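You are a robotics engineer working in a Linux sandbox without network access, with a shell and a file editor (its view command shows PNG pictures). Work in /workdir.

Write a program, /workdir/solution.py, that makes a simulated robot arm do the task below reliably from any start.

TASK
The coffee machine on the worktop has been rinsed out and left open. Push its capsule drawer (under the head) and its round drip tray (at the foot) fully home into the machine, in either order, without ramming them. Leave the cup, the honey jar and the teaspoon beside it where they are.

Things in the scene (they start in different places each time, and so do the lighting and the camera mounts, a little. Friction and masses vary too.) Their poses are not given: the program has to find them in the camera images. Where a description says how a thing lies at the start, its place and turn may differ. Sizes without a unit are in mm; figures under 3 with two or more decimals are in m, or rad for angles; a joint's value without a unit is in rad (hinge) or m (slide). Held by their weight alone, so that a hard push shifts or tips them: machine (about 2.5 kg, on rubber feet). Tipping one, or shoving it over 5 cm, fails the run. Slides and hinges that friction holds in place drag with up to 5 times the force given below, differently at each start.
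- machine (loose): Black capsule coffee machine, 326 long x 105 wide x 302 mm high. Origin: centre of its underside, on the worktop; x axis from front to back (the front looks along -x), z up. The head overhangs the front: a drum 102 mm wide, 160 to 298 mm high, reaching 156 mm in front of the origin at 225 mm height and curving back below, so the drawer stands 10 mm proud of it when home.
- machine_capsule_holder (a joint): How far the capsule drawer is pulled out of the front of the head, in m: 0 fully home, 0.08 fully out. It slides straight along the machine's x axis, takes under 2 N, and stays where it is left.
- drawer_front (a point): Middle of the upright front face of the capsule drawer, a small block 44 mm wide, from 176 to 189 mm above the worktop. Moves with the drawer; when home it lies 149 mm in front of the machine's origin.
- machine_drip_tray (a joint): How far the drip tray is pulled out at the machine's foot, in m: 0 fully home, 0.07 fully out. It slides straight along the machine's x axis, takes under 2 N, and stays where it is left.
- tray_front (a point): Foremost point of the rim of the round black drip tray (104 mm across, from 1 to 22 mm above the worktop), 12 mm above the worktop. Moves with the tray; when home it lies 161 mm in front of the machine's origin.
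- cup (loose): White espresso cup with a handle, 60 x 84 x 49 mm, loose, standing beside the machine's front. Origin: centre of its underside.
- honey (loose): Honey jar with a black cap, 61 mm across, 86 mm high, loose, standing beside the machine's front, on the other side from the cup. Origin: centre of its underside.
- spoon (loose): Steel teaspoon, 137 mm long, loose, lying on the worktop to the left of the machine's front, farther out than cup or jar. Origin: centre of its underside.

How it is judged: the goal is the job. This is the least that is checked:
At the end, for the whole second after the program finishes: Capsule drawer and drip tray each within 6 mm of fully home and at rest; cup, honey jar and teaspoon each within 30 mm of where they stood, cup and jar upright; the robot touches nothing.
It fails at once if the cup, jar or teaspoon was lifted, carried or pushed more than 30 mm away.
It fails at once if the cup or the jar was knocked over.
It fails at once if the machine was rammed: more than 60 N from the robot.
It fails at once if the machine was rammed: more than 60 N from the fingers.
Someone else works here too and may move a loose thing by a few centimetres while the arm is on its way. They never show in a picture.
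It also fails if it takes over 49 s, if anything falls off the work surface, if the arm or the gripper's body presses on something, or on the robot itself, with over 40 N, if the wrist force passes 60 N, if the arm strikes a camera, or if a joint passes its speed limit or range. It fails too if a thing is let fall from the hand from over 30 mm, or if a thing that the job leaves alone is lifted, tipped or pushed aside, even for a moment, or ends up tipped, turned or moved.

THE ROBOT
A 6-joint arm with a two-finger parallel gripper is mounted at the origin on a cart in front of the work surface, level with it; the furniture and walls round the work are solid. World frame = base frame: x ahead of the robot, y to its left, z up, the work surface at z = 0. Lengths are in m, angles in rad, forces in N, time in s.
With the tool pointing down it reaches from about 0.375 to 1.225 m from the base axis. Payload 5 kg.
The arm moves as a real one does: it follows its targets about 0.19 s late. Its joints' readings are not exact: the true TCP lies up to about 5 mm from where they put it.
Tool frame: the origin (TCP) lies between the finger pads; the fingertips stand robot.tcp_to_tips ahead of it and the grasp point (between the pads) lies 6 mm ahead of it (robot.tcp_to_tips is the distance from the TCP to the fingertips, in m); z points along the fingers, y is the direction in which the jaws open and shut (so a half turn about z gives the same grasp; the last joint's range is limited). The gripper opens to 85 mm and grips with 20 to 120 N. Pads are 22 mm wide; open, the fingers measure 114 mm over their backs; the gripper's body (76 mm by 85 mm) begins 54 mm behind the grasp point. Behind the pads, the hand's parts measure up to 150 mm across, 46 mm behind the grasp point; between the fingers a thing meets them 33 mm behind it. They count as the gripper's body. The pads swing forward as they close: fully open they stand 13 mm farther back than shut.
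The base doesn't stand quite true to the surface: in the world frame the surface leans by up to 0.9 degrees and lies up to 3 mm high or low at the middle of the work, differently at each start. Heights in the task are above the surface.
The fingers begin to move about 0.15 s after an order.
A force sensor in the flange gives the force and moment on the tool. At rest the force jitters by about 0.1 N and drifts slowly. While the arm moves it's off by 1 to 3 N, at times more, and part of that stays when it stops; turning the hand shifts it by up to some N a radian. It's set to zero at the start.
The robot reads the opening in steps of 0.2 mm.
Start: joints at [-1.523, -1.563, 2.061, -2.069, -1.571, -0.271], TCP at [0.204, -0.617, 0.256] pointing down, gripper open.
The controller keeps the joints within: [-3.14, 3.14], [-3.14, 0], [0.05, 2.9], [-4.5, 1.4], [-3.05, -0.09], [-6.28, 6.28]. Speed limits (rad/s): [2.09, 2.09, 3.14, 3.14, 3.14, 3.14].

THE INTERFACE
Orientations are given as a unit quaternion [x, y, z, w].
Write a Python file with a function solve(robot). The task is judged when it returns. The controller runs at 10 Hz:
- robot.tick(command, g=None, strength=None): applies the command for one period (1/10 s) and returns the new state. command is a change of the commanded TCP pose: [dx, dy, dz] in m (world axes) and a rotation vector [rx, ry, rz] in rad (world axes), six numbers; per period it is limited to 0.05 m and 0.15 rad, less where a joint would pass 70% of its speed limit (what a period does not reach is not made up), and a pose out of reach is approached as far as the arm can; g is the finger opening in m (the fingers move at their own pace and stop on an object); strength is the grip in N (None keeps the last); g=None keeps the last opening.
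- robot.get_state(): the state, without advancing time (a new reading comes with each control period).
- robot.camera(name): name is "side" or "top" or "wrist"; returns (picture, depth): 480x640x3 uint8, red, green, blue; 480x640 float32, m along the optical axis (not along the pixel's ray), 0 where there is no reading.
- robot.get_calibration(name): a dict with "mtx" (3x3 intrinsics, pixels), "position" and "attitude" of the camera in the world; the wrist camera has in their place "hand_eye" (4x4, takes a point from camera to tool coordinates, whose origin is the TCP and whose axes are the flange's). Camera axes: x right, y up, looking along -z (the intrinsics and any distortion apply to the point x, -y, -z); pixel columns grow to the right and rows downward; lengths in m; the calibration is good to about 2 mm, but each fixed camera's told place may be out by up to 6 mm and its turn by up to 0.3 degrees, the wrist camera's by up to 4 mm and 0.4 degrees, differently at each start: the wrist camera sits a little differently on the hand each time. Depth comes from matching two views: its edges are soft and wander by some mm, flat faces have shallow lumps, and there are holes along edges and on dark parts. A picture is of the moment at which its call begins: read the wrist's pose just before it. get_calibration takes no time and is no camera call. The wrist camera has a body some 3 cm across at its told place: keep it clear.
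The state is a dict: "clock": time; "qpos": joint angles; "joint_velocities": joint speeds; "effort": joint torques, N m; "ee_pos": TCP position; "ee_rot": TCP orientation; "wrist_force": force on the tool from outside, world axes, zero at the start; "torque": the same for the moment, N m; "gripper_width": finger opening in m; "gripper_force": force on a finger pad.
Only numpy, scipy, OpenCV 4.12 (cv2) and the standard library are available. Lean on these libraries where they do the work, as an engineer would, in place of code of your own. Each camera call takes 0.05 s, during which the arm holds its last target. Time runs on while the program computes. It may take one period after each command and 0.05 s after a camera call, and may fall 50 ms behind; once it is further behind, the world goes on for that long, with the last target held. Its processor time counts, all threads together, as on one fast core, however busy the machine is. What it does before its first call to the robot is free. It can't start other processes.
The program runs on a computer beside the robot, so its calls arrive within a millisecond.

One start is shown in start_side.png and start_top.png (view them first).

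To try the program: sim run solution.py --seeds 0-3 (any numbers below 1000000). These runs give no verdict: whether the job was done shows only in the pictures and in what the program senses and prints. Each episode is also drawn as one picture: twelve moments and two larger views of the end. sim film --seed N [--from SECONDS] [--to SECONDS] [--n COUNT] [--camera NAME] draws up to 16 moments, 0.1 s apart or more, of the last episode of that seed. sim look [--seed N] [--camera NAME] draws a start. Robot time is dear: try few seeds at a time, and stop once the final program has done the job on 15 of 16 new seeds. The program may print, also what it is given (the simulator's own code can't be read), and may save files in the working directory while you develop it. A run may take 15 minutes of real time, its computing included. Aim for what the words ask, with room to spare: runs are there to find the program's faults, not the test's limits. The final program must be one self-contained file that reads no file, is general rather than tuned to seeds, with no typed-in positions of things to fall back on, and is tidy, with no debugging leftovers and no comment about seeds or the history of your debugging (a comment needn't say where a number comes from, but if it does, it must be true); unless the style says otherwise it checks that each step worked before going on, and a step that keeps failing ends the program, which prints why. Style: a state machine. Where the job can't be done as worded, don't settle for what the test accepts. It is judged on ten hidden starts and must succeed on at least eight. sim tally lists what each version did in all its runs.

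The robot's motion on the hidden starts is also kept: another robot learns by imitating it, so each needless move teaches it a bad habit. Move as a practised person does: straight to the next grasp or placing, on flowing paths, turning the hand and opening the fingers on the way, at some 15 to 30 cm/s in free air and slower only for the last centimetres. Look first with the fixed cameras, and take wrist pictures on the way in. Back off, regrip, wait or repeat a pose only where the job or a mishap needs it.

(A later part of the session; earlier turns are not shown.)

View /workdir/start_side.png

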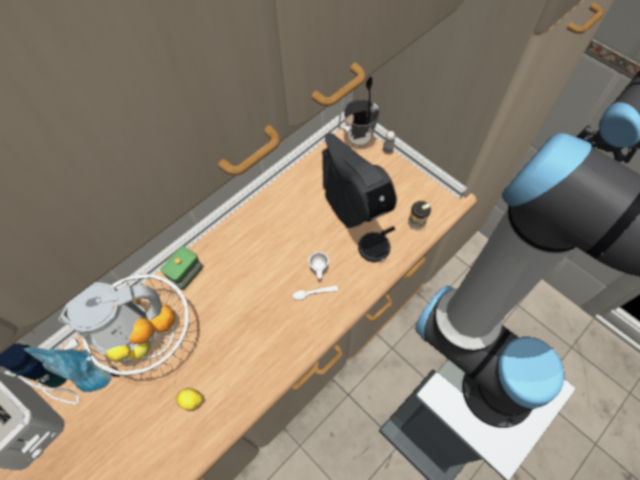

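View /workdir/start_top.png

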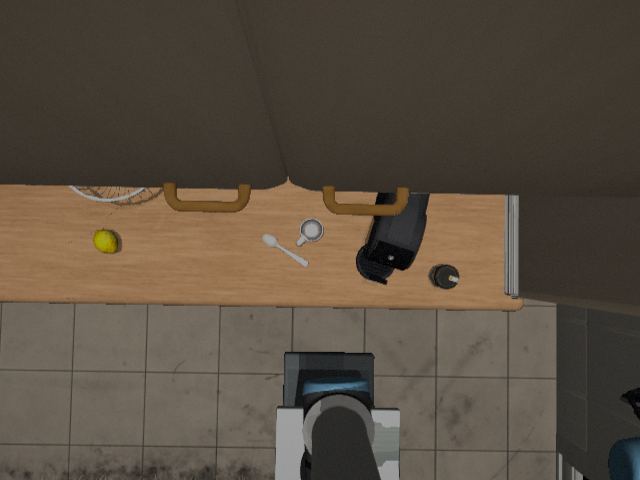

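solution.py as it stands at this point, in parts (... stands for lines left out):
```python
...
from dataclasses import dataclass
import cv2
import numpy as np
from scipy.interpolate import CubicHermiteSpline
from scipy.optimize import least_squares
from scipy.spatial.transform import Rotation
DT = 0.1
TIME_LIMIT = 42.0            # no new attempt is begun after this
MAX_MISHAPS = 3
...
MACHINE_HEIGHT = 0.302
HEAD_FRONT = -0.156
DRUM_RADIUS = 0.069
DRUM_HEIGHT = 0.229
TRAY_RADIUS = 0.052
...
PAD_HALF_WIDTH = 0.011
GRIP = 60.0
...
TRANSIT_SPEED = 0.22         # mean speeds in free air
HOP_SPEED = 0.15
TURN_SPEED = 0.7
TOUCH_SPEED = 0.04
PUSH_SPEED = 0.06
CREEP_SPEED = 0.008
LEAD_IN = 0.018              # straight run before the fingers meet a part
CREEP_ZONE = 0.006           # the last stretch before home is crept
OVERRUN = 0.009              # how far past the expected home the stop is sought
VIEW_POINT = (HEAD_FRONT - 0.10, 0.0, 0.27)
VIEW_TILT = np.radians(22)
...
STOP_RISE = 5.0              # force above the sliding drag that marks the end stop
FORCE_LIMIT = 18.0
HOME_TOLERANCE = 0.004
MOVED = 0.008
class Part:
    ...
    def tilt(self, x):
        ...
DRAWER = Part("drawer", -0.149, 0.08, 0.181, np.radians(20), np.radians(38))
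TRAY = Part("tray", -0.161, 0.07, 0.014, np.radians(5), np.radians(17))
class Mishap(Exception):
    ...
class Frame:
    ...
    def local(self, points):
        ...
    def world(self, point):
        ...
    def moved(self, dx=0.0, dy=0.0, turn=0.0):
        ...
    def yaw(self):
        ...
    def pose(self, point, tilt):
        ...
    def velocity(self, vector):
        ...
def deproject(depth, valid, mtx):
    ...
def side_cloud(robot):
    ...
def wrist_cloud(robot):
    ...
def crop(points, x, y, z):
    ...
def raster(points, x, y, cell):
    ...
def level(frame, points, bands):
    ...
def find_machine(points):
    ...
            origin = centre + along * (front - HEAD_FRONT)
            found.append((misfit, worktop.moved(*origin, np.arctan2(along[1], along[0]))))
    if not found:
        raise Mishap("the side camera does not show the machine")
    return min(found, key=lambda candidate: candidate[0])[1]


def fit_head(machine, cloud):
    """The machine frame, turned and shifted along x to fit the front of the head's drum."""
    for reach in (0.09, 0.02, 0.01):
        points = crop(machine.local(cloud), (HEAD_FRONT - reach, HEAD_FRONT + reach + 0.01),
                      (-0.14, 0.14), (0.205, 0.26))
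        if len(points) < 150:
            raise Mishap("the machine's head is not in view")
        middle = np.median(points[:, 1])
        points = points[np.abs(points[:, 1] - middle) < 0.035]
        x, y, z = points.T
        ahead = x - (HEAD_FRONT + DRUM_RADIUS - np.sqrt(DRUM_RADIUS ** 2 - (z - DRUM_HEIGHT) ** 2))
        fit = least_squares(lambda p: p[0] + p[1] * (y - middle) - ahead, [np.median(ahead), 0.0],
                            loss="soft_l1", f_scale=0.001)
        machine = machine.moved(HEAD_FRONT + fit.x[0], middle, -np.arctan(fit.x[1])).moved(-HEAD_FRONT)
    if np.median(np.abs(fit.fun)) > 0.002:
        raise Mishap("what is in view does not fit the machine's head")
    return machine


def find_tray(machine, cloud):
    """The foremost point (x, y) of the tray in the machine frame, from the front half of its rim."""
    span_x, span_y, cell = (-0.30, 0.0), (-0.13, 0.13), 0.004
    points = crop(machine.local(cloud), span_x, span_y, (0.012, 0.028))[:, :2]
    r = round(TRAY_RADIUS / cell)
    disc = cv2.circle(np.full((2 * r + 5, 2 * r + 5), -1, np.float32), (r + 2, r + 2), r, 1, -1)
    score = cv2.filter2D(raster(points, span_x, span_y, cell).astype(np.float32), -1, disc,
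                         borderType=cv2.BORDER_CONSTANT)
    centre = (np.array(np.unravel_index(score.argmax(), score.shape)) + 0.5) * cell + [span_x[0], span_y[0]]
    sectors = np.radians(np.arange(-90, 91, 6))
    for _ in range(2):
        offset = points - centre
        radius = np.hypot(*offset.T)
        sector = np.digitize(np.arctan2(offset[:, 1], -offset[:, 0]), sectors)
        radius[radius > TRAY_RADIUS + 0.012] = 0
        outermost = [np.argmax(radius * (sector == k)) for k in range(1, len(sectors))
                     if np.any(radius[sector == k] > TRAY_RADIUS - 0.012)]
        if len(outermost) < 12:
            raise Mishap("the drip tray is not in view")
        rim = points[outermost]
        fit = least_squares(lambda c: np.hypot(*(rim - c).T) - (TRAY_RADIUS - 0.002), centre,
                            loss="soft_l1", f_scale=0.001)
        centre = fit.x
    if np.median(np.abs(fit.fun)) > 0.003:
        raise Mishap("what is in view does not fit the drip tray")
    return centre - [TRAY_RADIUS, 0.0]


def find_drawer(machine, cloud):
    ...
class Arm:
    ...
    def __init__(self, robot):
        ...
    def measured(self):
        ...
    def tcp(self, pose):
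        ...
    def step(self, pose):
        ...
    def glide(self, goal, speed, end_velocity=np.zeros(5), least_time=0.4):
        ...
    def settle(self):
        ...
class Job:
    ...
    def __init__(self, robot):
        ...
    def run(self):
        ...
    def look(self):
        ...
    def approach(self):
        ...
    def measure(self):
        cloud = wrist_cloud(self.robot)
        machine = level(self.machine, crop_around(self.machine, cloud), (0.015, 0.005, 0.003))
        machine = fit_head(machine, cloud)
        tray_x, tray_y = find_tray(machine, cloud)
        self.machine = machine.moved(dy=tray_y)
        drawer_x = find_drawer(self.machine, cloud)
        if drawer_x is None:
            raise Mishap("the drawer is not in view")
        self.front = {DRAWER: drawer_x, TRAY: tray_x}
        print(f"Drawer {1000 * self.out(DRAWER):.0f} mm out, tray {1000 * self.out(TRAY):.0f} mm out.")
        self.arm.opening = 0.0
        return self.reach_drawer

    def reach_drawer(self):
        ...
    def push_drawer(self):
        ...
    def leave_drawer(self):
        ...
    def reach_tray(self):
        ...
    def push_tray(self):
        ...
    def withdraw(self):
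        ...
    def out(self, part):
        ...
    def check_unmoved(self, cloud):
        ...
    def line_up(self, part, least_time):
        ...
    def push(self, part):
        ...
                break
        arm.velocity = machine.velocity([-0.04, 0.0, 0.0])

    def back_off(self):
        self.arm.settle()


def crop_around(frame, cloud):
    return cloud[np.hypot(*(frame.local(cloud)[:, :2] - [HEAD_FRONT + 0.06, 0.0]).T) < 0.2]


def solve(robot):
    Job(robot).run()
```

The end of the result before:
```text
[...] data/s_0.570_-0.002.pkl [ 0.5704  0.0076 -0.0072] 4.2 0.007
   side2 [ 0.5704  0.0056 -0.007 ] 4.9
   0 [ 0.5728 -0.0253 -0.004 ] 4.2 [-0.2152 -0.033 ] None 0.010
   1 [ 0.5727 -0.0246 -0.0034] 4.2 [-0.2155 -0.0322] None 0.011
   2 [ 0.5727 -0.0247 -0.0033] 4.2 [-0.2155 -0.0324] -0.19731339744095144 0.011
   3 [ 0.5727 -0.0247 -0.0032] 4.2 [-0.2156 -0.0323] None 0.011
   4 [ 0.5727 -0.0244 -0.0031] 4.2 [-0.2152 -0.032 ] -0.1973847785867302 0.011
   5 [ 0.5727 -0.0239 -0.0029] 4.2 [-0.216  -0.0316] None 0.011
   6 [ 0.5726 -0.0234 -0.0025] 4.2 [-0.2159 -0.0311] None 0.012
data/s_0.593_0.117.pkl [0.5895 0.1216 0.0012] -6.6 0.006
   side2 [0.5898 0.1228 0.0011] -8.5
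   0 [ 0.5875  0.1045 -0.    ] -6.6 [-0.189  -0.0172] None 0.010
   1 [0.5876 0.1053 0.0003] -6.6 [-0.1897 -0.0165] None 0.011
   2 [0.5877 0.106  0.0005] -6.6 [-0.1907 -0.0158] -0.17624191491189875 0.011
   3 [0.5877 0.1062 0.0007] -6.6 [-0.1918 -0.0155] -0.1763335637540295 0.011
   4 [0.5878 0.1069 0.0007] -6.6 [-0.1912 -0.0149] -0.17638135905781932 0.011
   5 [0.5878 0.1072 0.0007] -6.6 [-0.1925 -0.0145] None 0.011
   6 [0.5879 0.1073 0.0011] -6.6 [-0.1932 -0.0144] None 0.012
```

```bash
cd /workdir; python3 - <<'E'
s=open('solution.py').read()
a=s.index('def fit_head');b=s.index('def find_tray')
s=s[:a]+'''def fit_machine(rough, cloud):
    """Exact machine frame from a wrist cloud: the tray's centre lies on its axis, and the
    front of the head's drum gives its turn and its place along the axis."""
    around = np.hypot(*(rough.local(cloud)[:, :2] - [HEAD_FRONT + 0.06, 0.0]).T) < 0.2
    machine = level(rough, cloud[around], (0.015, 0.005, 0.003))
    tray = machine.world([*find_tray(machine, cloud) + [TRAY_RADIUS, 0.0], 0.0])
    for reach in (0.08, 0.015, 0.008):
        machine = machine.moved(dy=machine.local(tray)[1])
        x, y, z = crop(machine.local(cloud), (HEAD_FRONT - reach, HEAD_FRONT + reach + 0.007),
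                       (-0.036, 0.036), (0.205, 0.26)).T
        if len(x) < 150 or np.ptp(y) < 0.05:
            raise Mishap("the machine's head is not in view")
        ahead = x - (HEAD_FRONT + DRUM_RADIUS - np.sqrt(DRUM_RADIUS ** 2 - (z - DRUM_HEIGHT) ** 2))
        fit = least_squares(lambda p: p[0] + p[1] * y - ahead, [np.median(ahead), 0.0],
                            loss="soft_l1", f_scale=0.001)
        machine = machine.moved(HEAD_FRONT + fit.x[0], 0.0, -np.arctan(fit.x[1])).moved(-HEAD_FRONT)
    if np.median(np.abs(fit.fun)) > 0.002:
        raise Mishap("what is in view does not fit the machine's head")
    return machine.moved(dy=machine.local(tray)[1])


'''+s[b:]
a=s.index('        machine = level(self.machine, crop_a');b=s.index('        drawer_x = find')
s=s[:a]+'''        self.machine = fit_machine(self.machine, cloud)
        tray_x = find_tray(self.machine, cloud)[0]
'''+s[b:]
a=s.index('def crop_around');b=s.index('def solve')
s=s[:a]+s[b:]
open('solution.py','w').write(s)
E
cat > tail.txt <<'E'

import pickle as _p
_solve=solve
class _Log:
    def __init__(s,r): s.r=r; s.tcp_to_tips=r.tcp_to_tips; s.d={'shots':[],'states':[],'sides':[]}
    def tick(s,*a):
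        x=s.r.tick(*a); s.d['states'].append(x); return x
    def get_state(s): return s.r.get_state()
    def get_calibration(s,n):
        s.d[n+'_cal']=c=s.r.get_calibration(n); return c
    def camera(s,n):
        st=s.r.get_state(); x=s.r.camera(n)
        if n=='wrist': s.d['shots'].append((st,x))
        else: s.d.setdefault(n,x)
        return x
def solve(robot):
    l=_Log(robot)
    try: _solve(l)
    finally:
        k='%.4f'%l.d['side_cal']['position'][0]; print('log',k, 'qmax',max(x['qpos'][2] for x in l.d['states']).round(2))
        _p.dump(l.d,open('/workdir/data/r_%s.pkl'%k,'wb'))
E
cat solution.py tail.txt > dbg.py; sim run dbg.py --seeds 0-1
```

```text
seed 0: ran (44.6 s)
  peaks (forces smoothed over 0.04 s; joint_speed as a share of its limit): {'wrist_N': 17.6, 'joint_speed': 0.44}
  printed:
    Drawer 36 mm out, tray 40 mm out.
    shift [-0.00037446  0.00051575]
    4.45 cmd -49.9 [-56.7   0.5   1.7] [ 0.1 -0.7  0.3] 0.0
    4.55 cmd -45.9 [-52.9   0.2   0.7] [ 0.3 -1.1 -0.4] 0.0
    4.65 cmd -41.9 [-49.1   0.    0.2] [ 0.5 -0.2 -0.1] 0.0
    4.75 cmd -37.9 [-45.1  -0.    0.1] [ 0.7  0.8 -1.1] 0.0
    4.85 cmd -33.9 [-41.2  -0.    0. ] [ 0.4  0.6 -0.2] 0.0
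    4.95 cmd -29.9 [-37.2  -0.1  -0. ] [ 0.7 -0.7 -0.3] 0.0
    5.05 cmd -23.9 [-33.1  -0.1  -0. ] [ 3.1 -0.1 -2. ] 0.0
    5.15 cmd -17.9 [-28.1  -0.1  -0. ] [ 4.8  0.2 -1.2] 0.0
    5.25 cmd -12.3 [-22.5  -0.1  -0. ] [ 3.   0.5 -2.7] 0.0
    5.35 cmd -9.0 [-17.1  -0.   -0. ] [ 3.2 -2.1 -3.8] 0.0
    5.45 cmd -7.0 [-12.7  -0.   -0.1] [ 3.3 -1.1 -3.4] 0.0
    5.55 cmd -5.8 [-9.5 -0.  -0.1] [ 3.  -1.6 -3.6] 0.0
    5.65 cmd -5.0 [-7.4  0.  -0.1] [ 3.9 -1.4 -2.9] 0.0
    5.75 cmd -4.2 [-6.1  0.1 -0.1] [ 2.7 -1.1 -2.5] 0.0
    5.85 cmd -3.4 [-5.   0.1 -0.1] [ 3.1 -1.6 -2.2] 0.0
    5.95 cmd -2.6 [-4.2  0.1 -0. ] [ 2.5 -1.4 -2.3] 0.0
    6.05 cmd -1.8 [-3.3  0.1 -0. ] [ 3.3 -1.5 -2.5] 0.0
    6.15 cmd -1.0 [-2.5  0.1 -0. ] [ 3.  -1.9 -2. ] 0.0
    6.25 cmd -0.2 [-1.7  0.1 -0. ] [ 3.3 -1.6 -2.1] 0.0
    6.35 cmd 0.6 [-0.9  0.1 -0.1] [ 3.1 -2.1 -2.6] 0.0
    6.45 cmd 1.4 [-0.1  0.1 -0.1] [ 3.2 -2.  -2.3] 0.0
    6.55 cmd 2.2 [ 0.7  0.1 -0. ] [ 3.4 -1.4 -2.4] 0.0
    6.65 cmd 3.0 [ 1.5  0.1 -0.1] [ 3.2 -1.8 -2.2] 0.0
    6.75 cmd 3.8 [ 2.3  0.1 -0.1] [ 3.2 -2.4 -2.8] 0.0
    6.85 cmd 4.6 [ 3.1  0.1 -0.1] [ 8.1 -2.3 -5. ] 0.0
    6.95 cmd 5.4 [ 3.8  0.1 -0.1] [ 17.   -1.2 -10.3] -0.0
    drawer seen 0.0034558182358048195 [0.00028858 0.00080846]
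    8.80 cmd -54.3 [-60.6  -0.1   6. ] [-0.5 -1.1  0.9] 0.0
    8.90 cmd -50.3 [-57.2  -0.    2.3] [ 0.2 -0.2  0.8] 0.0
    9.00 cmd -46.3 [-53.5  -0.    0.9] [ 0.4  0.1 -0.5] 0.0
    9.10 cmd -42.3 [-49.6  -0.    0.3] [ 0.9 -0.5  0.4] 0.0
    9.20 cmd -38.3 [-45.6  -0.    0.1] [-0.1 -0.1  0.1] 0.0
    9.30 cmd -34.3 [-41.6  -0.    0. ] [ 0.2 -0.4  0.2] 0.0
    9.40 cmd -28.3 [-37.6   0.   -0.1] [ 4.4 -0.3 -1.4] 0.0
    9.50 cmd -22.3 [-32.8   0.   -0.1] [ 4.1 -0.9 -1.5] 0.0
    9.60 cmd -16.3 [-27.3   0.1  -0.1] [ 2.7 -0.7 -3.4] 0.0
    9.70 cmd -11.4 [-21.5   0.1  -0.2] [ 3.4 -1.6 -2.1] 0.0
    9.80 cmd -8.4 [-16.2   0.1  -0.2] [ 3.6 -2.4 -2.9] 0.0
    9.90 cmd -6.7 [-12.1   0.1  -0.2] [ 4.4 -2.5 -2.9] 0.0
    10.00 cmd -5.6 [-9.2  0.1 -0.1] [ 3.8 -2.4 -2.6] 0.0
    10.10 cmd -4.8 [-7.3  0.1 -0.1] [ 3.5 -2.9 -3.4] 0.0
    10.20 cmd -4.0 [-6.   0.1 -0.1] [ 3.7 -2.7 -2.7] 0.0
    10.30 cmd -3.2 [-5.   0.2 -0.1] [ 3.2 -2.2 -3.2] 0.0
    10.40 cmd -2.4 [-4.2  0.2 -0.1] [ 3.9 -2.8 -3. ] 0.0
    10.50 cmd -1.6 [-3.3  0.2 -0.1] [ 3.6 -3.1 -3.2] 0.0
    10.60 cmd -0.8 [-2.5  0.2 -0.1] [ 3.2 -3.  -3.4] 0.0
    10.70 cmd 0.0 [-1.7  0.2 -0.1] [ 3.  -3.  -3.3] 0.0
    10.80 cmd 0.8 [-0.9  0.2 -0.1] [ 4.  -2.6 -3.1] 0.0
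    10.90 cmd 1.6 [-0.1  0.2 -0.2] [ 3.6 -3.2 -3.4] 0.0
    11.00 cmd 2.4 [ 0.7  0.2 -0.2] [ 3.3 -3.3 -2.3] 0.0
    11.10 cmd 3.2 [ 1.5  0.2 -0.2] [ 3.6 -2.4 -2.5] 0.0
    11.20 cmd 4.0 [ 2.3  0.2 -0.2] [ 4.1 -3.1 -2.2] 0.0
    11.30 cmd 4.8 [ 3.1  0.2 -0.2] [ 5.6 -2.6 -3.2] 0.0
    11.40 cmd 5.6 [ 3.5  0.3 -0.4] [13.1 -2.2 -7.5] 0.0
    11.50 cmd 6.4 [ 3.8  0.3 -0.6] [16.1 -0.3 -6.7] 0.0
    withdraw: the drip tray is not in view
    Drawer -3 mm out, tray -0 mm out.
    shift [3.83901162e-07 1.51037518e-03]
    15.40 cmd -10.9 [-18.8   0.5   1.6] [ 0.5  0.9 -0.7] 0.0
    15.50 cmd -8.1 [-14.5   0.2   0.6] [ 0.4  1.2 -1. ] 0.0
    15.60 cmd -6.5 [-11.1   0.    0.2] [-0.3  1.3 -0.9] 0.0
    15.70 cmd -5.5 [-8.5 -0.   0.1] [ 0.1 -0.  -1. ] 0.0
    15.80 cmd -4.7 [-6.8 -0.   0. ] [ 0.5 -0.1 -0.3] 0.0
    15.90 cmd -3.9 [-5.6 -0.   0. ] [ 0.7  0.2 -0.5] 0.0
    16.00 cmd -3.1 [-4.7 -0.   0. ] [ 0.7 -0.  -0.9] 0.0
    16.10 cmd -2.3 [-3.8  0.   0. ] [ 0.3 -0.1 -1. ] 0.0
    16.20 cmd -1.5 [-3. -0.  0.] [ 0.6  0.6 -0.3] 0.0
    16.30 cmd -0.7 [-2.2 -0.   0. ] [ 0.6  0.8 -0.6] 0.0
    16.40 cmd 0.1 [-1.4 -0.   0. ] [ 1.5  1.1 -0.8] 0.0
    16.50 cmd 0.9 [-0.6 -0.   0. ] [ 0.5  0.2 -0.4] 0.0
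    16.60 cmd 1.7 [ 0.2 -0.   0. ] [ 0.6  0.5 -0.9] 0.0
    16.70 cmd 2.5 [ 1. -0.  0.] [ 1.1  0.2 -0.4] 0.0
    16.80 cmd 3.3 [ 1.8 -0.   0. ] [ 0.5  0.2 -0.5] 0.0
    16.90 cmd 4.1 [ 2.6 -0.   0. ] [-0.1  0.2 -0.7] 0.0
    17.00 cmd 4.9 [ 3.4  0.  -0. ] [ 9.5  1.1 -5.4] -0.0
    17.10 cmd 5.7 [ 4.1  0.  -0.1] [15.6  0.4 -9.8] -0.0
    17.20 cmd 6.5 [ 4.8  0.  -0.1] [15.6  1.1 -9.3] -0.0
    17.30 cmd 7.3 [ 5.6  0.  -0.1] [16.1  1.2 -9.1] -0.0
    drawer seen None [0.00250425 0.00085377]
    19.15 cmd -13.5 [-21.5  -0.2   6.1] [ 0.5  0.2 -0.3] 0.0
    19.25 cmd -9.7 [-17.1  -0.1   2.3] [ 1.6 -0.7 -0.6] 0.0
    19.35 cmd -7.4 [-13.2  -0.    0.8] [1.1 0.2 0.8] 0.0
    19.45 cmd -6.1 [-10.1  -0.    0.3] [ 1.2 -0.9 -0.7] 0.0
    19.55 cmd -5.2 [-7.8 -0.   0.1] [ 0.5 -0.9 -0.2] 0.0
    19.65 cmd -4.4 [-6.3 -0.   0.1] [ 0.7 -1.4 -1.2] 0.0
    19.75 cmd -3.6 [-5.3 -0.   0. ] [ 1.  -0.7 -0.9] 0.0
    19.85 cmd -2.8 [-4.4 -0.   0. ] [ 1.1 -0.5 -0.5] 0.0
    19.95 cmd -2.0 [-3.6 -0.   0. ] [ 1.1 -0.3 -1. ] 0.0
    20.05 cmd -1.2 [-2.7  0.   0. ] [ 1.1 -0.7 -0.5] 0.0
    20.15 cmd -0.4 [-1.9 -0.   0. ] [ 0.4 -0.7 -1.1] 0.0
    20.25 cmd 0.4 [-1.1 -0.   0. ] [ 1.  -0.8 -0.5] 0.0
    20.35 cmd 1.2 [-0.3 -0.   0. ] [ 0.9 -0.5 -0.5] 0.0
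    20.45 cmd 2.0 [ 0.5 -0.   0. ] [ 0.6 -0.6 -0.5] 0.0
    20.55 cmd 2.8 [ 1.3 -0.   0. ] [ 0.3 -0.3 -0.2] 0.0
    20.65 cmd 3.6 [ 2.1 -0.   0. ] [ 0.1 -0.7 -0.3] 0.0
    20.75 cmd 4.4 [ 2.9 -0.   0. ] [ 0.6 -0.7 -0.6] 0.0
    20.85 cmd 5.2 [ 3.7 -0.   0. ] [ 0.7 -0.3 -1.2] 0.0
    20.95 cmd 6.0 [4.5 0.  0. ] [ 1.  -0.7 -0.5] 0.0
    21.05 cmd 6.8 [ 5.1  0.  -0.1] [ 6.2 -0.1 -2.7] 0.0
    21.15 cmd 7.6 [ 5.4  0.1 -0.4] [12.9  0.3 -6.9] -0.0
    21.25 cmd 8.4 [ 5.8  0.2 -0.6] [15.6  0.2 -8.6] -0.0
    21.35 cmd 9.2 [ 6.6  0.2 -0.6] [16.2  0.1 -9.5] -0.0
    withdraw: the drip tray is not in view
    Drawer -3 mm out, tray -1 mm out.
    shift [-0.00040335  0.00105562]
    25.25 cmd -11.0 [-18.9   0.5   1.6] [-1.8  1.6 -1.2] 0.0
    25.35 cmd -8.2 [-14.5   0.1   0.6] [ 0.8  0.3 -0.8] 0.0
    25.45 cmd -6.5 [-11.1  -0.    0.2] [-0.3 -0.1 -0.9] 0.0
    25.55 cmd -5.5 [-8.6 -0.   0.1] [-0.3  0.8 -1.2] 0.0
    25.65 cmd -4.7 [-6.8 -0.   0. ] [-0.5  0.1 -1.2] 0.0
    25.75 cmd -3.9 [-5.6 -0.   0. ] [ 0.1  0.2 -2.2] 0.0
    25.85 cmd -3.1 [-4.7 -0.   0. ] [-0.1  0.3 -1.6] 0.0
    25.95 cmd -2.3 [-3.8 -0.   0. ] [-0.4 -0.  -1.9] 0.0
    26.05 cmd -1.5 [-3. -0.  0.] [-0.2  0.1 -2.1] 0.0
    26.15 cmd -0.7 [-2.2 -0.   0. ] [-0.5  0.6 -1.3] 0.0
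    26.25 cmd 0.1 [-1.4 -0.   0. ] [-0.3  0.3 -1.4] 0.0
    26.35 cmd 0.9 [-0.6 -0.   0. ] [-0.4  0.5 -0.9] 0.0
    26.45 cmd 1.7 [ 0.2 -0.   0. ] [-0.1  0.7 -0.9] 0.0
    26.55 cmd 2.5 [ 1. -0.  0.] [-0.1  0.6 -0.5] 0.0
    26.65 cmd 3.3 [ 1.8 -0.   0. ] [-0.   0.5 -0.8] 0.0
    26.75 cmd 4.1 [ 2.6 -0.   0. ] [-0.3  0.8 -0.7] 0.0
    26.85 cmd 4.9 [ 3.4 -0.  -0. ] [ 9.1  0.7 -5.3] -0.0
    26.95 cmd 5.7 [ 4.   0.  -0.1] [15.5  0.9 -9.4] -0.0
    27.05 cmd 6.5 [ 4.8  0.  -0.1] [15.2  0.6 -9.5] -0.0
    27.15 cmd 7.3 [ 5.6  0.  -0.1] [14.6  0.5 -9.5] -0.0
    27.25 cmd 8.1 [ 6.4  0.  -0.1] [14.5  0.3 -9. ] -0.0
    27.35 cmd 8.9 [ 7.2  0.  -0.1] [14.6  0.2 -8.9] -0.0
    27.45 cmd 9.7 [ 8.   0.  -0.1] [14.7  0.2 -9.8] -0.0
    drawer seen None [0.00457131 0.00099081]
    29.30 cmd -13.4 [-21.4  -0.1   6.1] [ 0.8 -0.8 -0.4] 0.0
    29.40 cmd -9.7 [-17.   -0.1   2.3] [ 1.  -0.9 -0.3] 0.0
    29.50 cmd -7.4 [-13.1  -0.    0.9] [ 1.3 -2.2 -0.6] 0.0
    29.60 cmd -6.0 [-10.   -0.    0.3] [ 1.3 -1.5  0.6] 0.0
    29.70 cmd -5.2 [-7.8 -0.   0.1] [-0.3 -1.5  0.9] 0.0
    29.80 cmd -4.4 [-6.3 -0.   0.1] [ 0.9 -2.  -0.4] 0.0
    29.90 cmd -3.6 [-5.3 -0.   0. ] [ 0.9 -2.2  0.2] 0.0
    30.00 cmd -2.8 [-4.4 -0.   0. ] [ 0.8 -1.8  0.1] 0.0
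    30.10 cmd -2.0 [-3.5 -0.   0. ] [ 0.6 -1.1 -0.9] 0.0
    30.20 cmd -1.2 [-2.7 -0.   0. ] [ 0.5 -1.6 -0.3] 0.0
    30.30 cmd -0.4 [-1.9 -0.   0. ] [ 0.2 -1.6 -0.3] 0.0
    30.40 cmd 0.4 [-1.1 -0.   0. ] [ 0.  -1.7 -0.3] 0.0
    30.50 cmd 1.2 [-0.3 -0.   0. ] [-0.  -1.7 -0.3] 0.0
    30.60 cmd 2.0 [ 0.5 -0.   0. ] [-0.1 -1.2 -0.8] 0.0
    30.70 cmd 2.8 [ 1.3 -0.   0. ] [ 0.6 -1.8 -0.6] 0.0
    30.80 cmd 3.6 [ 2.1 -0.   0. ] [ 0.6 -1.5 -0.4] 0.0
    30.90 cmd 4.4 [ 2.9 -0.   0. ] [ 0.5 -1.3 -1. ] 0.0
    31.00 cmd 5.2 [ 3.7 -0.   0. ] [ 0.7 -1.1 -1. ] 0.0
    31.10 cmd 6.0 [ 4.5 -0.   0. ] [ 0.7 -1.2 -1.2] 0.0
    31.20 cmd 6.8 [ 5.3 -0.   0. ] [ 0.3 -1.6 -0.6] 0.0
    31.30 cmd 7.6 [ 6.1 -0.   0. ] [ 0.4 -1.7 -0.4] 0.0
    31.40 cmd 8.4 [ 6.9 -0.   0. ] [ 0.4 -1.3 -0.4] 0.0
    31.50 cmd 9.2 [ 7.4  0.  -0.1] [ 6.1 -1.  -2.7] 0.0
    withdraw: the drip tray is not in view
    Drawer -3 mm out, tray -1 mm out.
    shift [-0.00048734  0.00174976]
    35.40 cmd -10.7 [-18.5   0.5   1.6] [-0.4 -0.8  1.8] 0.0
    35.50 cmd -8.0 [-14.3   0.2   0.6] [-0.1 -0.7  0.2] 0.0
    35.60 cmd -6.4 [-10.9   0.    0.2] [ 0.2 -1.   0.9] 0.0
    35.70 cmd -5.4 [-8.4 -0.   0.1] [ 0.3 -1.1  0.9] 0.0
    35.80 cmd -4.6 [-6.7 -0.   0. ] [ 0.2 -1.   1. ] 0.0
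    35.90 cmd -3.8 [-5.6 -0.   0. ] [ 0.5 -0.8  0.1] 0.0
    36.00 cmd -3.0 [-4.6 -0.   0. ] [ 0.1 -1.  -0.3] 0.0
    36.10 cmd -2.2 [-3.8 -0.   0. ] [-0.1 -1.1 -0. ] 0.0
    36.20 cmd -1.4 [-3. -0.  0.] [-0.3 -1.   0.2] 0.0
    36.30 cmd -0.6 [-2.1 -0.   0. ] [-0.2 -1.6  1. ] 0.0
    36.40 cmd 0.2 [-1.3 -0.   0. ] [-0.1 -1.6  1.2] 0.0
    36.50 cmd 1.0 [-0.5 -0.   0. ] [-0.  -1.6  1. ] 0.0
    36.60 cmd 1.8 [ 0.3 -0.   0. ] [ 0.  -1.8  0.8] 0.0
    36.70 cmd 2.6 [ 1.1 -0.   0. ] [ 0.5 -1.3  0.5] 0.0
    36.80 cmd 3.4 [ 1.9 -0.   0. ] [ 0.2 -1.4  0.7] 0.0
    36.90 cmd 4.2 [ 2.7 -0.   0. ] [-0.3 -1.5  0.5] 0.0
    37.00 cmd 5.0 [ 3.4  0.  -0.1] [11.3 -1.6 -5.8] -0.0
    37.10 cmd 5.8 [ 4.1  0.  -0.1] [14.7 -0.8 -8.2] -0.0
    37.20 cmd 6.6 [ 4.9  0.  -0.1] [14.7 -0.2 -8. ] -0.0
    37.30 cmd 7.4 [ 5.7  0.  -0.1] [14.9 -0.4 -7.9] -0.0
    37.40 cmd 8.2 [ 6.5  0.  -0.1] [14.7 -0.7 -8.1] -0.0
    37.50 cmd 9.0 [ 7.3  0.  -0.1] [14.3 -0.2 -8. ] -0.0
    37.60 cmd 9.8 [ 8.1  0.  -0.1] [15.2 -0.6 -7.3] -0.0
    drawer seen None [0.00467553 0.00141986]
    39.45 cmd -13.3 [-21.3  -0.1   6.1] [-0.3  1.6 -0.8] 0.0
    39.55 cmd -9.6 [-16.9  -0.1   2.3] [-1.2  0.4  0.6] 0.0
    39.65 cmd -7.3 [-13.   -0.    0.8] [-0.9  0.2 -0.6] 0.0
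    39.75 cmd -6.0 [-9.9 -0.   0.3] [-1.3  1.  -0.4] 0.0
    39.85 cmd -5.2 [-7.7 -0.   0.1] [-1.1  0.6 -0.6] 0.0
    39.95 cmd -4.4 [-6.3 -0.   0.1] [-1.1  0.3 -0.2] 0.0
    40.05 cmd -3.6 [-5.2 -0.   0. ] [-0.5  0.1  0. ] 0.0
    40.15 cmd -2.8 [-4.4 -0.   0. ] [-0.6  0.6  0.3] 0.0
    40.25 cmd -2.0 [-3.5 -0.   0. ] [-0.8  1.1 -0.3] 0.0
    40.35 cmd -1.2 [-2.7 -0.   0. ] [-1.3  0.8 -0.1] 0.0
    40.45 cmd -0.4 [-1.9 -0.   0. ] [-0.6  0.3 -0.3] 0.0
    40.55 cmd 0.4 [-1.1 -0.   0. ] [-1.2  0.3 -0.5] 0.0
    40.65 cmd 1.2 [-0.3 -0.   0. ] [-0.8  0.3 -1.1] 0.0
    40.75 cmd 2.0 [ 0.5 -0.   0. ] [-0.8  0.6 -0.7] 0.0
    40.85 cmd 2.8 [ 1.3 -0.   0. ] [-0.2  0.1 -0.3] 0.0
    40.95 cmd 3.6 [ 2.1 -0.   0. ] [-0.   0.8 -0.4] 0.0
    41.05 cmd 4.4 [ 2.9 -0.   0. ] [-0.7  0.7 -0.4] 0.0
    41.15 cmd 5.2 [ 3.7 -0.   0. ] [-0.5  0.4 -0.8] 0.0
    41.25 cmd 6.0 [ 4.5 -0.   0. ] [-1.1  0.5  0.2] 0.0
    41.35 cmd 6.8 [ 5.3 -0.   0. ] [-1.5  0.5  0.3] 0.0
    41.45 cmd 7.6 [ 6.1 -0.   0. ] [-1.7  0.7 -0.3] 0.0
    41.55 cmd 8.4 [ 6.9 -0.   0. ] [-0.6  0.2 -0.2] 0.0
    41.65 cmd 9.2 [ 7.5  0.  -0.1] [ 4.7  0.9 -2. ] -0.0
    withdraw: the drip tray is not in view
    Giving up after 4 failed steps; the last: the drip tray is not in view
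    log 0.1382 qmax 2.79
seed 1: ran (45.4 s)
  peaks (forces smoothed over 0.04 s; joint_speed as a share of its limit): {'wrist_N': 16.31, 'joint_speed': 0.51}
  printed:
    Drawer 33 mm out, tray 36 mm out.
    shift [-0.00111197  0.00086824]
    4.95 cmd -46.8 [-53.8   0.4   2. ] [0.6 1.5 0.9] 0.0
    5.05 cmd -42.8 [-50.    0.1   0.8] [1.4 0.4 0.3] 0.0
    5.15 cmd -38.8 [-46.1   0.1   0.3] [ 0.4  0.3 -0.5] 0.0
    5.25 cmd -34.8 [-42.1   0.    0.1] [ 1.  -0.4  1.6] 0.0
    5.35 cmd -30.8 [-38.1   0.    0. ] [0.7 1.4 0.6] 0.0
    5.45 cmd -26.8 [-34.1   0.   -0. ] [1.4 0.9 0.5] 0.0
    5.55 cmd -20.8 [-30.   0.  -0.] [0.7 0.3 0.1] 0.0
    5.65 cmd -14.8 [-25.1   0.    0. ] [1.3 0.1 1.7] 0.0
    5.75 cmd -10.5 [-19.6   0.    0. ] [ 1.2 -1.1  0.5] 0.0
    5.85 cmd -7.9 [-14.7   0.   -0.1] [1.6 0.3 0.8] 0.0
    5.95 cmd -6.3 [-11.    0.   -0.1] [ 2.3 -0.3  1.2] 0.0
    6.05 cmd -5.4 [-8.4  0.  -0. ] [0.9 0.2 0.2] 0.0
    6.15 cmd -4.6 [-6.7  0.  -0. ] [ 1.5 -0.3  0.9] 0.0
    6.25 cmd -3.8 [-5.5  0.  -0. ] [ 2.  -0.6  0.4] 0.0
    6.35 cmd -3.0 [-4.6  0.  -0. ] [2.2 0.1 1.5] 0.0
    6.45 cmd -2.2 [-3.7  0.  -0. ] [ 1.8 -0.2  1.1] 0.0
    6.55 cmd -1.4 [-2.9  0.  -0. ] [ 1.2 -0.8  0.8] 0.0
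    6.65 cmd -0.6 [-2.1  0.  -0. ] [ 1.2 -0.6  0.8] 0.0
    6.75 cmd 0.2 [-1.3  0.  -0. ] [ 1.1 -0.5  0.7] 0.0
    6.85 cmd 1.0 [-0.5  0.  -0. ] [ 1.3 -0.9  1. ] 0.0
    6.95 cmd 1.8 [ 0.3  0.  -0. ] [ 1.3 -0.9  0.9] 0.0
    7.05 cmd 2.6 [ 1.1  0.  -0. ] [ 2.2 -0.3  0.6] -0.0
    7.15 cmd 3.4 [ 1.6  0.1 -0.1] [17.   0.2 -8.6] -0.0
    drawer seen None [-0.00094837  0.00117065]
    9.00 cmd -50.2 [-56.7  -0.    5.9] [-0.7 -0.5 -0.7] 0.0
    9.10 cmd -46.2 [-53.2  -0.    2.3] [-0.6 -0.1 -1.2] 0.0
    9.20 cmd -42.2 [-49.4  -0.    0.9] [-0.9 -1.2 -2.2] 0.0
    9.30 cmd -38.2 [-45.5  -0.    0.3] [-0.5 -1.9 -1.5] 0.0
    9.40 cmd -34.2 [-41.5   0.    0.1] [ 0.2 -1.1 -0.4] 0.0
    9.50 cmd -30.2 [-37.5  -0.    0. ] [-0.5 -0.8 -1. ] 0.0
    9.60 cmd -24.2 [-33.5   0.   -0. ] [ 1.  -1.7 -2.2] 0.0
    9.70 cmd -18.2 [-28.6   0.   -0. ] [ 0.4 -1.2 -2.3] 0.0
    9.80 cmd -12.5 [-23.   0.  -0.] [ 1.4 -0.1 -2.9] 0.0
    9.90 cmd -9.1 [-17.5   0.   -0.1] [ 1.4 -1.  -1.2] 0.0
    10.00 cmd -7.1 [-13.    0.   -0.1] [ 0.3 -1.6 -1.1] 0.0
    10.10 cmd -5.8 [-9.7  0.  -0.1] [ 0.1 -1.4 -1.4] 0.0
    10.20 cmd -5.0 [-7.6  0.  -0.1] [-0.3 -1.4 -2. ] 0.0
    10.30 cmd -4.2 [-6.2  0.  -0.1] [-0.  -1.1 -1.2] 0.0
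    10.40 cmd -3.4 [-5.1  0.  -0. ] [ 0.3 -1.6 -1.3] 0.0
    10.50 cmd -2.6 [-4.2  0.  -0. ] [ 0.3 -1.7 -1.6] 0.0
    10.60 cmd -1.8 [-3.4  0.  -0. ] [-0.1 -1.7 -1.1] 0.0
    10.70 cmd -1.0 [-2.6  0.  -0. ] [ 0.6 -1.5 -1.5] 0.0
    10.80 cmd -0.2 [-1.8  0.  -0. ] [ 0.7 -1.5 -1.3] 0.0
    10.90 cmd 0.6 [-1.  0. -0.] [ 0.  -1.8 -1.7] 0.0
    11.00 cmd 1.4 [-0.2  0.  -0. ] [ 0.3 -1.2 -1.1] 0.0
    11.10 cmd 2.2 [ 0.6  0.  -0.1] [ 0.5 -1.8 -1.2] 0.0
    11.20 cmd 3.0 [ 1.2  0.1 -0.2] [ 5.3 -1.9 -3.3] 0.0
    11.30 cmd 3.8 [ 1.5  0.1 -0.4] [12.1 -1.5 -6.9] 0.0
    11.40 cmd 4.6 [ 2.   0.1 -0.6] [13.3 -0.1 -7.9] 0.0
    11.50 cmd 5.4 [ 2.8  0.1 -0.6] [13.3  0.2 -8.9] -0.0
    11.60 cmd 6.2 [ 3.6  0.1 -0.6] [13.6 -0.3 -8.7] -0.0
    11.70 cmd 7.0 [ 4.4  0.1 -0.6] [13.8  0.4 -8.4] -0.0
    11.80 cmd 7.8 [ 5.2  0.1 -0.6] [13.8  0.1 -8.3] -0.0
    11.90 cmd 8.6 [ 6.   0.1 -0.6] [13.9 -0.2 -8.9] -0.0
    12.00 cmd 9.4 [ 6.8  0.1 -0.6] [13.1  0.7 -8.3] -0.0
    withdraw: the drip tray is not in view
    Drawer -3 mm out, tray -1 mm out.
    shift [-0.00137143  0.00125174]
    15.90 cmd -10.9 [-18.9   0.4   1.9] [-0.4  1.3 -0.3] 0.0
    16.00 cmd -8.2 [-14.5   0.2   0.7] [-0.6  2.4 -1.9] 0.0
    16.10 cmd -6.5 [-11.1   0.1   0.2] [-0.3  2.2 -1.8] 0.0
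    16.20 cmd -5.5 [-8.5  0.   0.1] [ 0.5  1.4 -1.7] 0.0
    16.30 cmd -4.7 [-6.8 -0.   0. ] [-0.1  0.6 -1.6] 0.0
    16.40 cmd -3.9 [-5.6 -0.   0. ] [-0.4  1.7 -1.6] 0.0
    16.50 cmd -3.1 [-4.7 -0.   0. ] [-0.2  1.6 -1.5] 0.0
    16.60 cmd -2.3 [-3.8 -0.   0. ] [-0.   1.2 -1.6] 0.0
    16.70 cmd -1.5 [-3. -0.  0.] [ 0.4  1.3 -1.9] 0.0
    16.80 cmd -0.7 [-2.2 -0.   0. ] [ 0.1  1.5 -1.8] 0.0
    16.90 cmd 0.1 [-1.4 -0.   0. ] [-0.5  1.3 -1.6] 0.0
    17.00 cmd 0.9 [-0.6 -0.   0. ] [ 0.1  1.3 -2.1] 0.0
    17.10 cmd 1.7 [ 0.2 -0.   0. ] [ 0.1  1.1 -1.7] 0.0
    17.20 cmd 2.5 [ 1. -0.  0.] [-0.2  0.9 -1.5] 0.0
    17.30 cmd 3.3 [ 1.7  0.  -0. ] [ 7.1  1.3 -5.1] -0.0
    17.40 cmd 4.1 [ 2.3  0.1 -0.1] [ 13.6   2.  -10. ] -0.0
    17.50 cmd 4.9 [ 3.1  0.1 -0.1] [13.5  1.6 -9.5] -0.0
    17.60 cmd 5.7 [ 3.8  0.1 -0.1] [ 13.6   1.6 -10.1] -0.0
    17.70 cmd 6.5 [ 4.6  0.1 -0.1] [13.7  0.9 -9.2] -0.0
    17.80 cmd 7.3 [ 5.4  0.1 -0.1] [14.3  1.  -9.8] -0.0
    17.90 cmd 8.1 [ 6.2  0.1 -0.1] [13.5  0.9 -9.7] -0.0
    18.00 cmd 8.9 [ 7.   0.1 -0.1] [ 14.    1.2 -10.1] -0.0
    18.10 cmd 9.7 [ 7.8  0.1 -0.1] [13.4  1.4 -9.7] -0.0
    drawer seen None [0.00463682 0.00135504]
    19.95 cmd -12.8 [-20.8  -0.    5.9] [ 0.1 -0.5 -0.8] 0.0
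    20.05 cmd -9.3 [-16.4  -0.    2.3] [ 1.3 -0.3 -0.6] 0.0
    20.15 cmd -7.2 [-12.6  -0.    0.8] [ 0.9 -0.6 -1.1] 0.0
    20.25 cmd -5.9 [-9.6 -0.   0.3] [ 0.3 -0.5 -0.8] 0.0
    20.35 cmd -5.1 [-7.5 -0.   0.1] [ 0.2 -0.5 -0.5] 0.0
    20.45 cmd -4.3 [-6.1 -0.   0. ] [-0.2 -0.8 -0.1] 0.0
    20.55 cmd -3.5 [-5.1 -0.   0. ] [ 0.1 -0.1 -1. ] 0.0
    20.65 cmd -2.7 [-4.2 -0.   0. ] [ 0.1  0.2 -1. ] 0.0
    20.75 cmd -1.9 [-3.4 -0.   0. ] [ 0.5  0.4 -1.3] 0.0
    20.85 cmd -1.1 [-2.6 -0.   0. ] [ 0.7  0.4 -1.1] 0.0
    20.95 cmd -0.3 [-1.8 -0.   0. ] [ 0.6  0.4 -0.8] 0.0
    21.05 cmd 0.5 [-1. -0.  0.] [ 0.4  0.  -1.2] 0.0
    21.15 cmd 1.3 [-0.2 -0.   0. ] [ 0.2  0.1 -0.3] 0.0
    21.25 cmd 2.1 [ 0.6 -0.   0. ] [-0.1 -0.  -0.5] 0.0
    21.35 cmd 2.9 [1.4 0.  0. ] [ 0.6 -0.5 -0.9] 0.0
    21.45 cmd 3.7 [ 2.2 -0.   0. ] [ 0.5 -0.3 -1.3] 0.0
    21.55 cmd 4.5 [ 3. -0.  0.] [ 0.5 -1.  -1.5] 0.0
    21.65 cmd 5.3 [ 3.8 -0.   0. ] [ 0.5 -0.7 -1.3] 0.0
    21.75 cmd 6.1 [ 4.6 -0.   0. ] [ 0.4 -0.4 -1.3] 0.0
    21.85 cmd 6.9 [ 5.4 -0.   0. ] [ 0.3 -0.6 -1.6] 0.0
    21.95 cmd 7.7 [ 6.2 -0.   0. ] [ 0.6 -0.4 -0.9] 0.0
    22.05 cmd 8.5 [ 7. -0.  0.] [ 0.7  0.  -0.9] 0.0
    22.15 cmd 9.3 [ 7.5  0.  -0.2] [ 6.6 -0.3 -3.7] -0.0
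    withdraw: the drip tray is not in view
    Drawer -3 mm out, tray -1 mm out.
    shift [-0.00121064  0.00149496]
    26.05 cmd -10.7 [-18.7   0.4   1.9] [-0.8  1.3 -1. ] 0.0
    26.15 cmd -8.0 [-14.4   0.1   0.7] [ 1.1  1.2 -0.1] 0.0
    26.25 cmd -6.4 [-10.9   0.    0.2] [-0.4  1.  -0.1] 0.0
    26.35 cmd -5.5 [-8.4  0.   0.1] [-0.1  1.3 -0.5] 0.0
    26.45 cmd -4.7 [-6.7 -0.   0. ] [ 1.   1.4 -0.5] 0.0
    26.55 cmd -3.9 [-5.6  0.   0. ] [ 0.7  1.8 -0.4] 0.0
    26.65 cmd -3.1 [-4.6 -0.   0. ] [ 0.7  1.4 -1.3] 0.0
    26.75 cmd -2.3 [-3.8 -0.   0. ] [ 0.9  1.5 -0.7] 0.0
    26.85 cmd -1.5 [-3. -0.  0.] [ 0.9  1.3 -1.2] 0.0
    26.95 cmd -0.7 [-2.2 -0.   0. ] [ 0.7  0.9 -0.7] 0.0
    27.05 cmd 0.1 [-1.4 -0.   0. ] [ 1.   0.8 -1.1] 0.0
    27.15 cmd 0.9 [-0.5 -0.   0. ] [ 0.5  1.8 -0.5] 0.0
    27.25 cmd 1.7 [ 0.3 -0.   0. ] [ 0.7  1.3 -0.7] 0.0
    27.35 cmd 2.5 [ 1.1 -0.   0. ] [ 0.8  1.3 -1. ] 0.0
    27.45 cmd 3.3 [ 1.8  0.  -0.1] [ 7.7  1.  -3.3] -0.0
    27.55 cmd 4.1 [ 2.3  0.1 -0.1] [14.6  2.  -8.8] -0.0
    27.65 cmd 4.9 [ 3.1  0.1 -0.1] [14.9  1.7 -8.2] -0.0
    27.75 cmd 5.7 [ 3.9  0.1 -0.1] [15.   1.1 -9. ] -0.0
    27.85 cmd 6.5 [ 4.7  0.1 -0.1] [15.   0.8 -8.9] -0.0
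    27.95 cmd 7.3 [ 5.5  0.1 -0.1] [15.   1.2 -8.3] -0.0
    28.05 cmd 8.1 [ 6.3  0.1 -0.1] [14.1  1.  -8.7] -0.0
    28.15 cmd 8.9 [ 7.1  0.1 -0.1] [14.1  0.6 -8.8] -0.0
    28.25 cmd 9.7 [ 7.9  0.1 -0.1] [14.3  1.6 -8.4] -0.0
    drawer seen None [0.0051294  0.00160858]
    30.10 cmd -12.9 [-20.9  -0.    5.9] [ 1.6 -0.3 -0.5] 0.0
    30.20 cmd -9.3 [-16.5  -0.    2.3] [ 1.5 -0.1  0. ] 0.0
    30.30 cmd -7.2 [-12.7  -0.    0.8] [ 1.1 -0.2 -1.1] 0.0
    30.40 cmd -5.9 [-9.7 -0.   0.3] [ 0.7 -0.8 -0.7] 0.0
    30.50 cmd -5.1 [-7.6 -0.   0.1] [ 0.6 -0.5 -1.1] 0.0
    30.60 cmd -4.3 [-6.2 -0.   0. ] [ 0.7 -0.3 -0.9] 0.0
    30.70 cmd -3.5 [-5.1 -0.   0. ] [ 1.4 -0.3 -0.6] 0.0
    30.80 cmd -2.7 [-4.3 -0.   0. ] [ 1.2  0.2 -1.4] 0.0
    30.90 cmd -1.9 [-3.4 -0.   0. ] [ 1.2  0.5 -1. ] 0.0
    31.00 cmd -1.1 [-2.6  0.   0. ] [ 0.8  0.5 -1. ] 0.0
    31.10 cmd -0.3 [-1.8  0.   0. ] [ 0.7  0.4 -0.6] 0.0
    31.20 cmd 0.5 [-1. -0.  0.] [ 1.4 -0.2 -1.2] 0.0
    31.30 cmd 1.3 [-0.2  0.   0. ] [ 1.3  0.9 -1.1] 0.0
    31.40 cmd 2.1 [0.6 0.  0. ] [ 1.5  0.8 -1.1] 0.0
    31.50 cmd 2.9 [ 1.4 -0.   0. ] [ 1.9  1.1 -1.5] 0.0
    31.60 cmd 3.7 [2.2 0.  0. ] [ 2.1  0.8 -0.9] 0.0
    31.70 cmd 4.5 [ 3. -0.  0.] [ 2.3  0.7 -1.2] 0.0
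    31.80 cmd 5.3 [ 3.8 -0.   0. ] [ 2.1  0.3 -0.8] 0.0
    31.90 cmd 6.1 [4.6 0.  0. ] [ 2.   0.6 -0.5] 0.0
    32.00 cmd 6.9 [ 5.4 -0.   0. ] [ 1.7  0.2 -1. ] 0.0
    32.10 cmd 7.7 [ 6.2 -0.   0. ] [ 1.8  0.3 -0.3] 0.0
    32.20 cmd 8.5 [ 7. -0.  0.] [ 2.3  0.6 -0.8] 0.0
    32.30 cmd 9.3 [ 7.5  0.  -0.2] [ 7.5  0.9 -3.4] -0.0
    withdraw: the drip tray is not in view
    Drawer -3 mm out, tray -1 mm out.
    shift [-0.00159823  0.00163961]
    36.20 cmd -10.9 [-18.9   0.4   1.9] [ 1.  -0.  -0.2] 0.0
    36.30 cmd -8.1 [-14.5   0.2   0.7] [ 0.7  0.  -0.5] 0.0
    36.40 cmd -6.5 [-11.1   0.    0.2] [-0.2  0.9 -0.9] 0.0
    36.50 cmd -5.5 [-8.5  0.   0.1] [-0.2  0.1  0.1] 0.0
    36.60 cmd -4.7 [-6.8  0.   0. ] [ 0.1  0.6 -0.4] 0.0
    36.70 cmd -3.9 [-5.6 -0.   0. ] [ 0.3  0.5 -1.1] 0.0
    36.80 cmd -3.1 [-4.7 -0.   0. ] [ 0.6  0.5 -0.1] 0.0
    36.90 cmd -2.3 [-3.8 -0.   0. ] [ 0.6  1.  -0.6] 0.0
    37.00 cmd -1.5 [-3. -0.  0.] [ 0.4  0.9 -0.8] 0.0
    37.10 cmd -0.7 [-2.2 -0.   0. ] [ 0.1  0.4 -1.1] 0.0
    37.20 cmd 0.1 [-1.4  0.   0. ] [-0.3  0.2 -0.2] 0.0
    37.30 cmd 0.9 [-0.6 -0.   0. ] [ 0.1  0.3 -0.3] 0.0
    37.40 cmd 1.7 [ 0.2 -0.   0. ] [-0.3 -0.4 -0.5] 0.0
    37.50 cmd 2.5 [ 1. -0.  0.] [-0.1 -0.4 -0.5] 0.0
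    37.60 cmd 3.3 [ 1.8  0.  -0. ] [ 6.1  0.1 -3.5] -0.0
    37.70 cmd 4.1 [ 2.3  0.1 -0.1] [14.2  0.7 -8.9] -0.0
    37.80 cmd 4.9 [ 3.1  0.1 -0.1] [14.1  0.2 -8.8] -0.0
    37.90 cmd 5.7 [ 3.8  0.1 -0.1] [14.5  0.1 -8.5] -0.0
    38.00 cmd 6.5 [ 4.6  0.1 -0.1] [14.1  0.1 -8.5] -0.0
    38.10 cmd 7.3 [ 5.4  0.1 -0.1] [14.1  0.3 -8.5] -0.0
    38.20 cmd 8.1 [ 6.2  0.1 -0.1] [13.6  0.1 -8.2] -0.0
    38.30 cmd 8.9 [ 7.   0.1 -0.1] [13.8  0.6 -8.4] -0.0
    38.40 cmd 9.7 [ 7.8  0.1 -0.1] [13.6  1.3 -8.2] -0.0
    drawer seen None [0.00452209 0.00164463]
    40.25 cmd -12.6 [-20.7  -0.    5.9] [-1.1 -0.2 -1.3] 0.0
    40.35 cmd -9.2 [-16.3  -0.    2.3] [-0.3  1.6 -1.4] 0.0
    40.45 cmd -7.1 [-12.5  -0.    0.8] [-0.2  1.2 -0.8] 0.0
    40.55 cmd -5.9 [-9.5 -0.   0.3] [-0.6  1.4 -0.6] 0.0
    40.65 cmd -5.1 [-7.5 -0.   0.1] [-0.5  1.2 -1.1] 0.0
    40.75 cmd -4.3 [-6.1 -0.   0. ] [-0.2  1.1 -0.6] 0.0
    40.85 cmd -3.5 [-5.1 -0.   0. ] [-0.1  0.9 -0.6] 0.0
    40.95 cmd -2.7 [-4.2 -0.   0. ] [-0.4  1.8 -1.3] 0.0
    41.05 cmd -1.9 [-3.4 -0.   0. ] [-0.5  0.6 -1. ] 0.0
    41.15 cmd -1.1 [-2.6 -0.   0. ] [-0.6  1.2 -1.2] 0.0
    41.25 cmd -0.3 [-1.8 -0.   0. ] [-0.5  0.8 -1.3] 0.0
    41.35 cmd 0.5 [-1. -0.  0.] [-0.4  0.5 -1.8] 0.0
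    41.45 cmd 1.3 [-0.2 -0.   0. ] [ 0.3  1.5 -2. ] 0.0
    41.55 cmd 2.1 [ 0.6 -0.   0. ] [ 0.4  0.9 -1.7] 0.0
    41.65 cmd 2.9 [1.4 0.  0. ] [ 0.5  1.  -0.8] 0.0
    41.75 cmd 3.7 [ 2.2 -0.   0. ] [ 0.1  1.5 -1.7] 0.0
    41.85 cmd 4.5 [3. 0. 0.] [ 0.1  1.4 -1. ] 0.0
    41.95 cmd 5.3 [ 3.8 -0.   0. ] [-0.   1.2 -1.1] 0.0
    42.05 cmd 6.1 [4.6 0.  0. ] [-0.4  0.6 -1.1] 0.0
    42.15 cmd 6.9 [ 5.4 -0.   0. ] [-0.2  0.9 -1.6] 0.0
    42.25 cmd 7.7 [ 6.2 -0.   0. ] [ 0.   1.3 -0.9] 0.0
    42.35 cmd 8.5 [ 7. -0.  0.] [ 0.7  1.2 -1.5] 0.0
    42.45 cmd 9.3 [ 7.5  0.  -0.2] [ 6.4  1.3 -4.2] -0.0
    withdraw: the drip tray is not in view
    Giving up after 4 failed steps; the last: the drip tray is not in view
    log 0.1719 qmax 2.58
seed 0 drawn, picture: /workdir/pics/film_14_0.png
seed 1 drawn, picture: /workdir/pics/film_14_1.png
2 run
```

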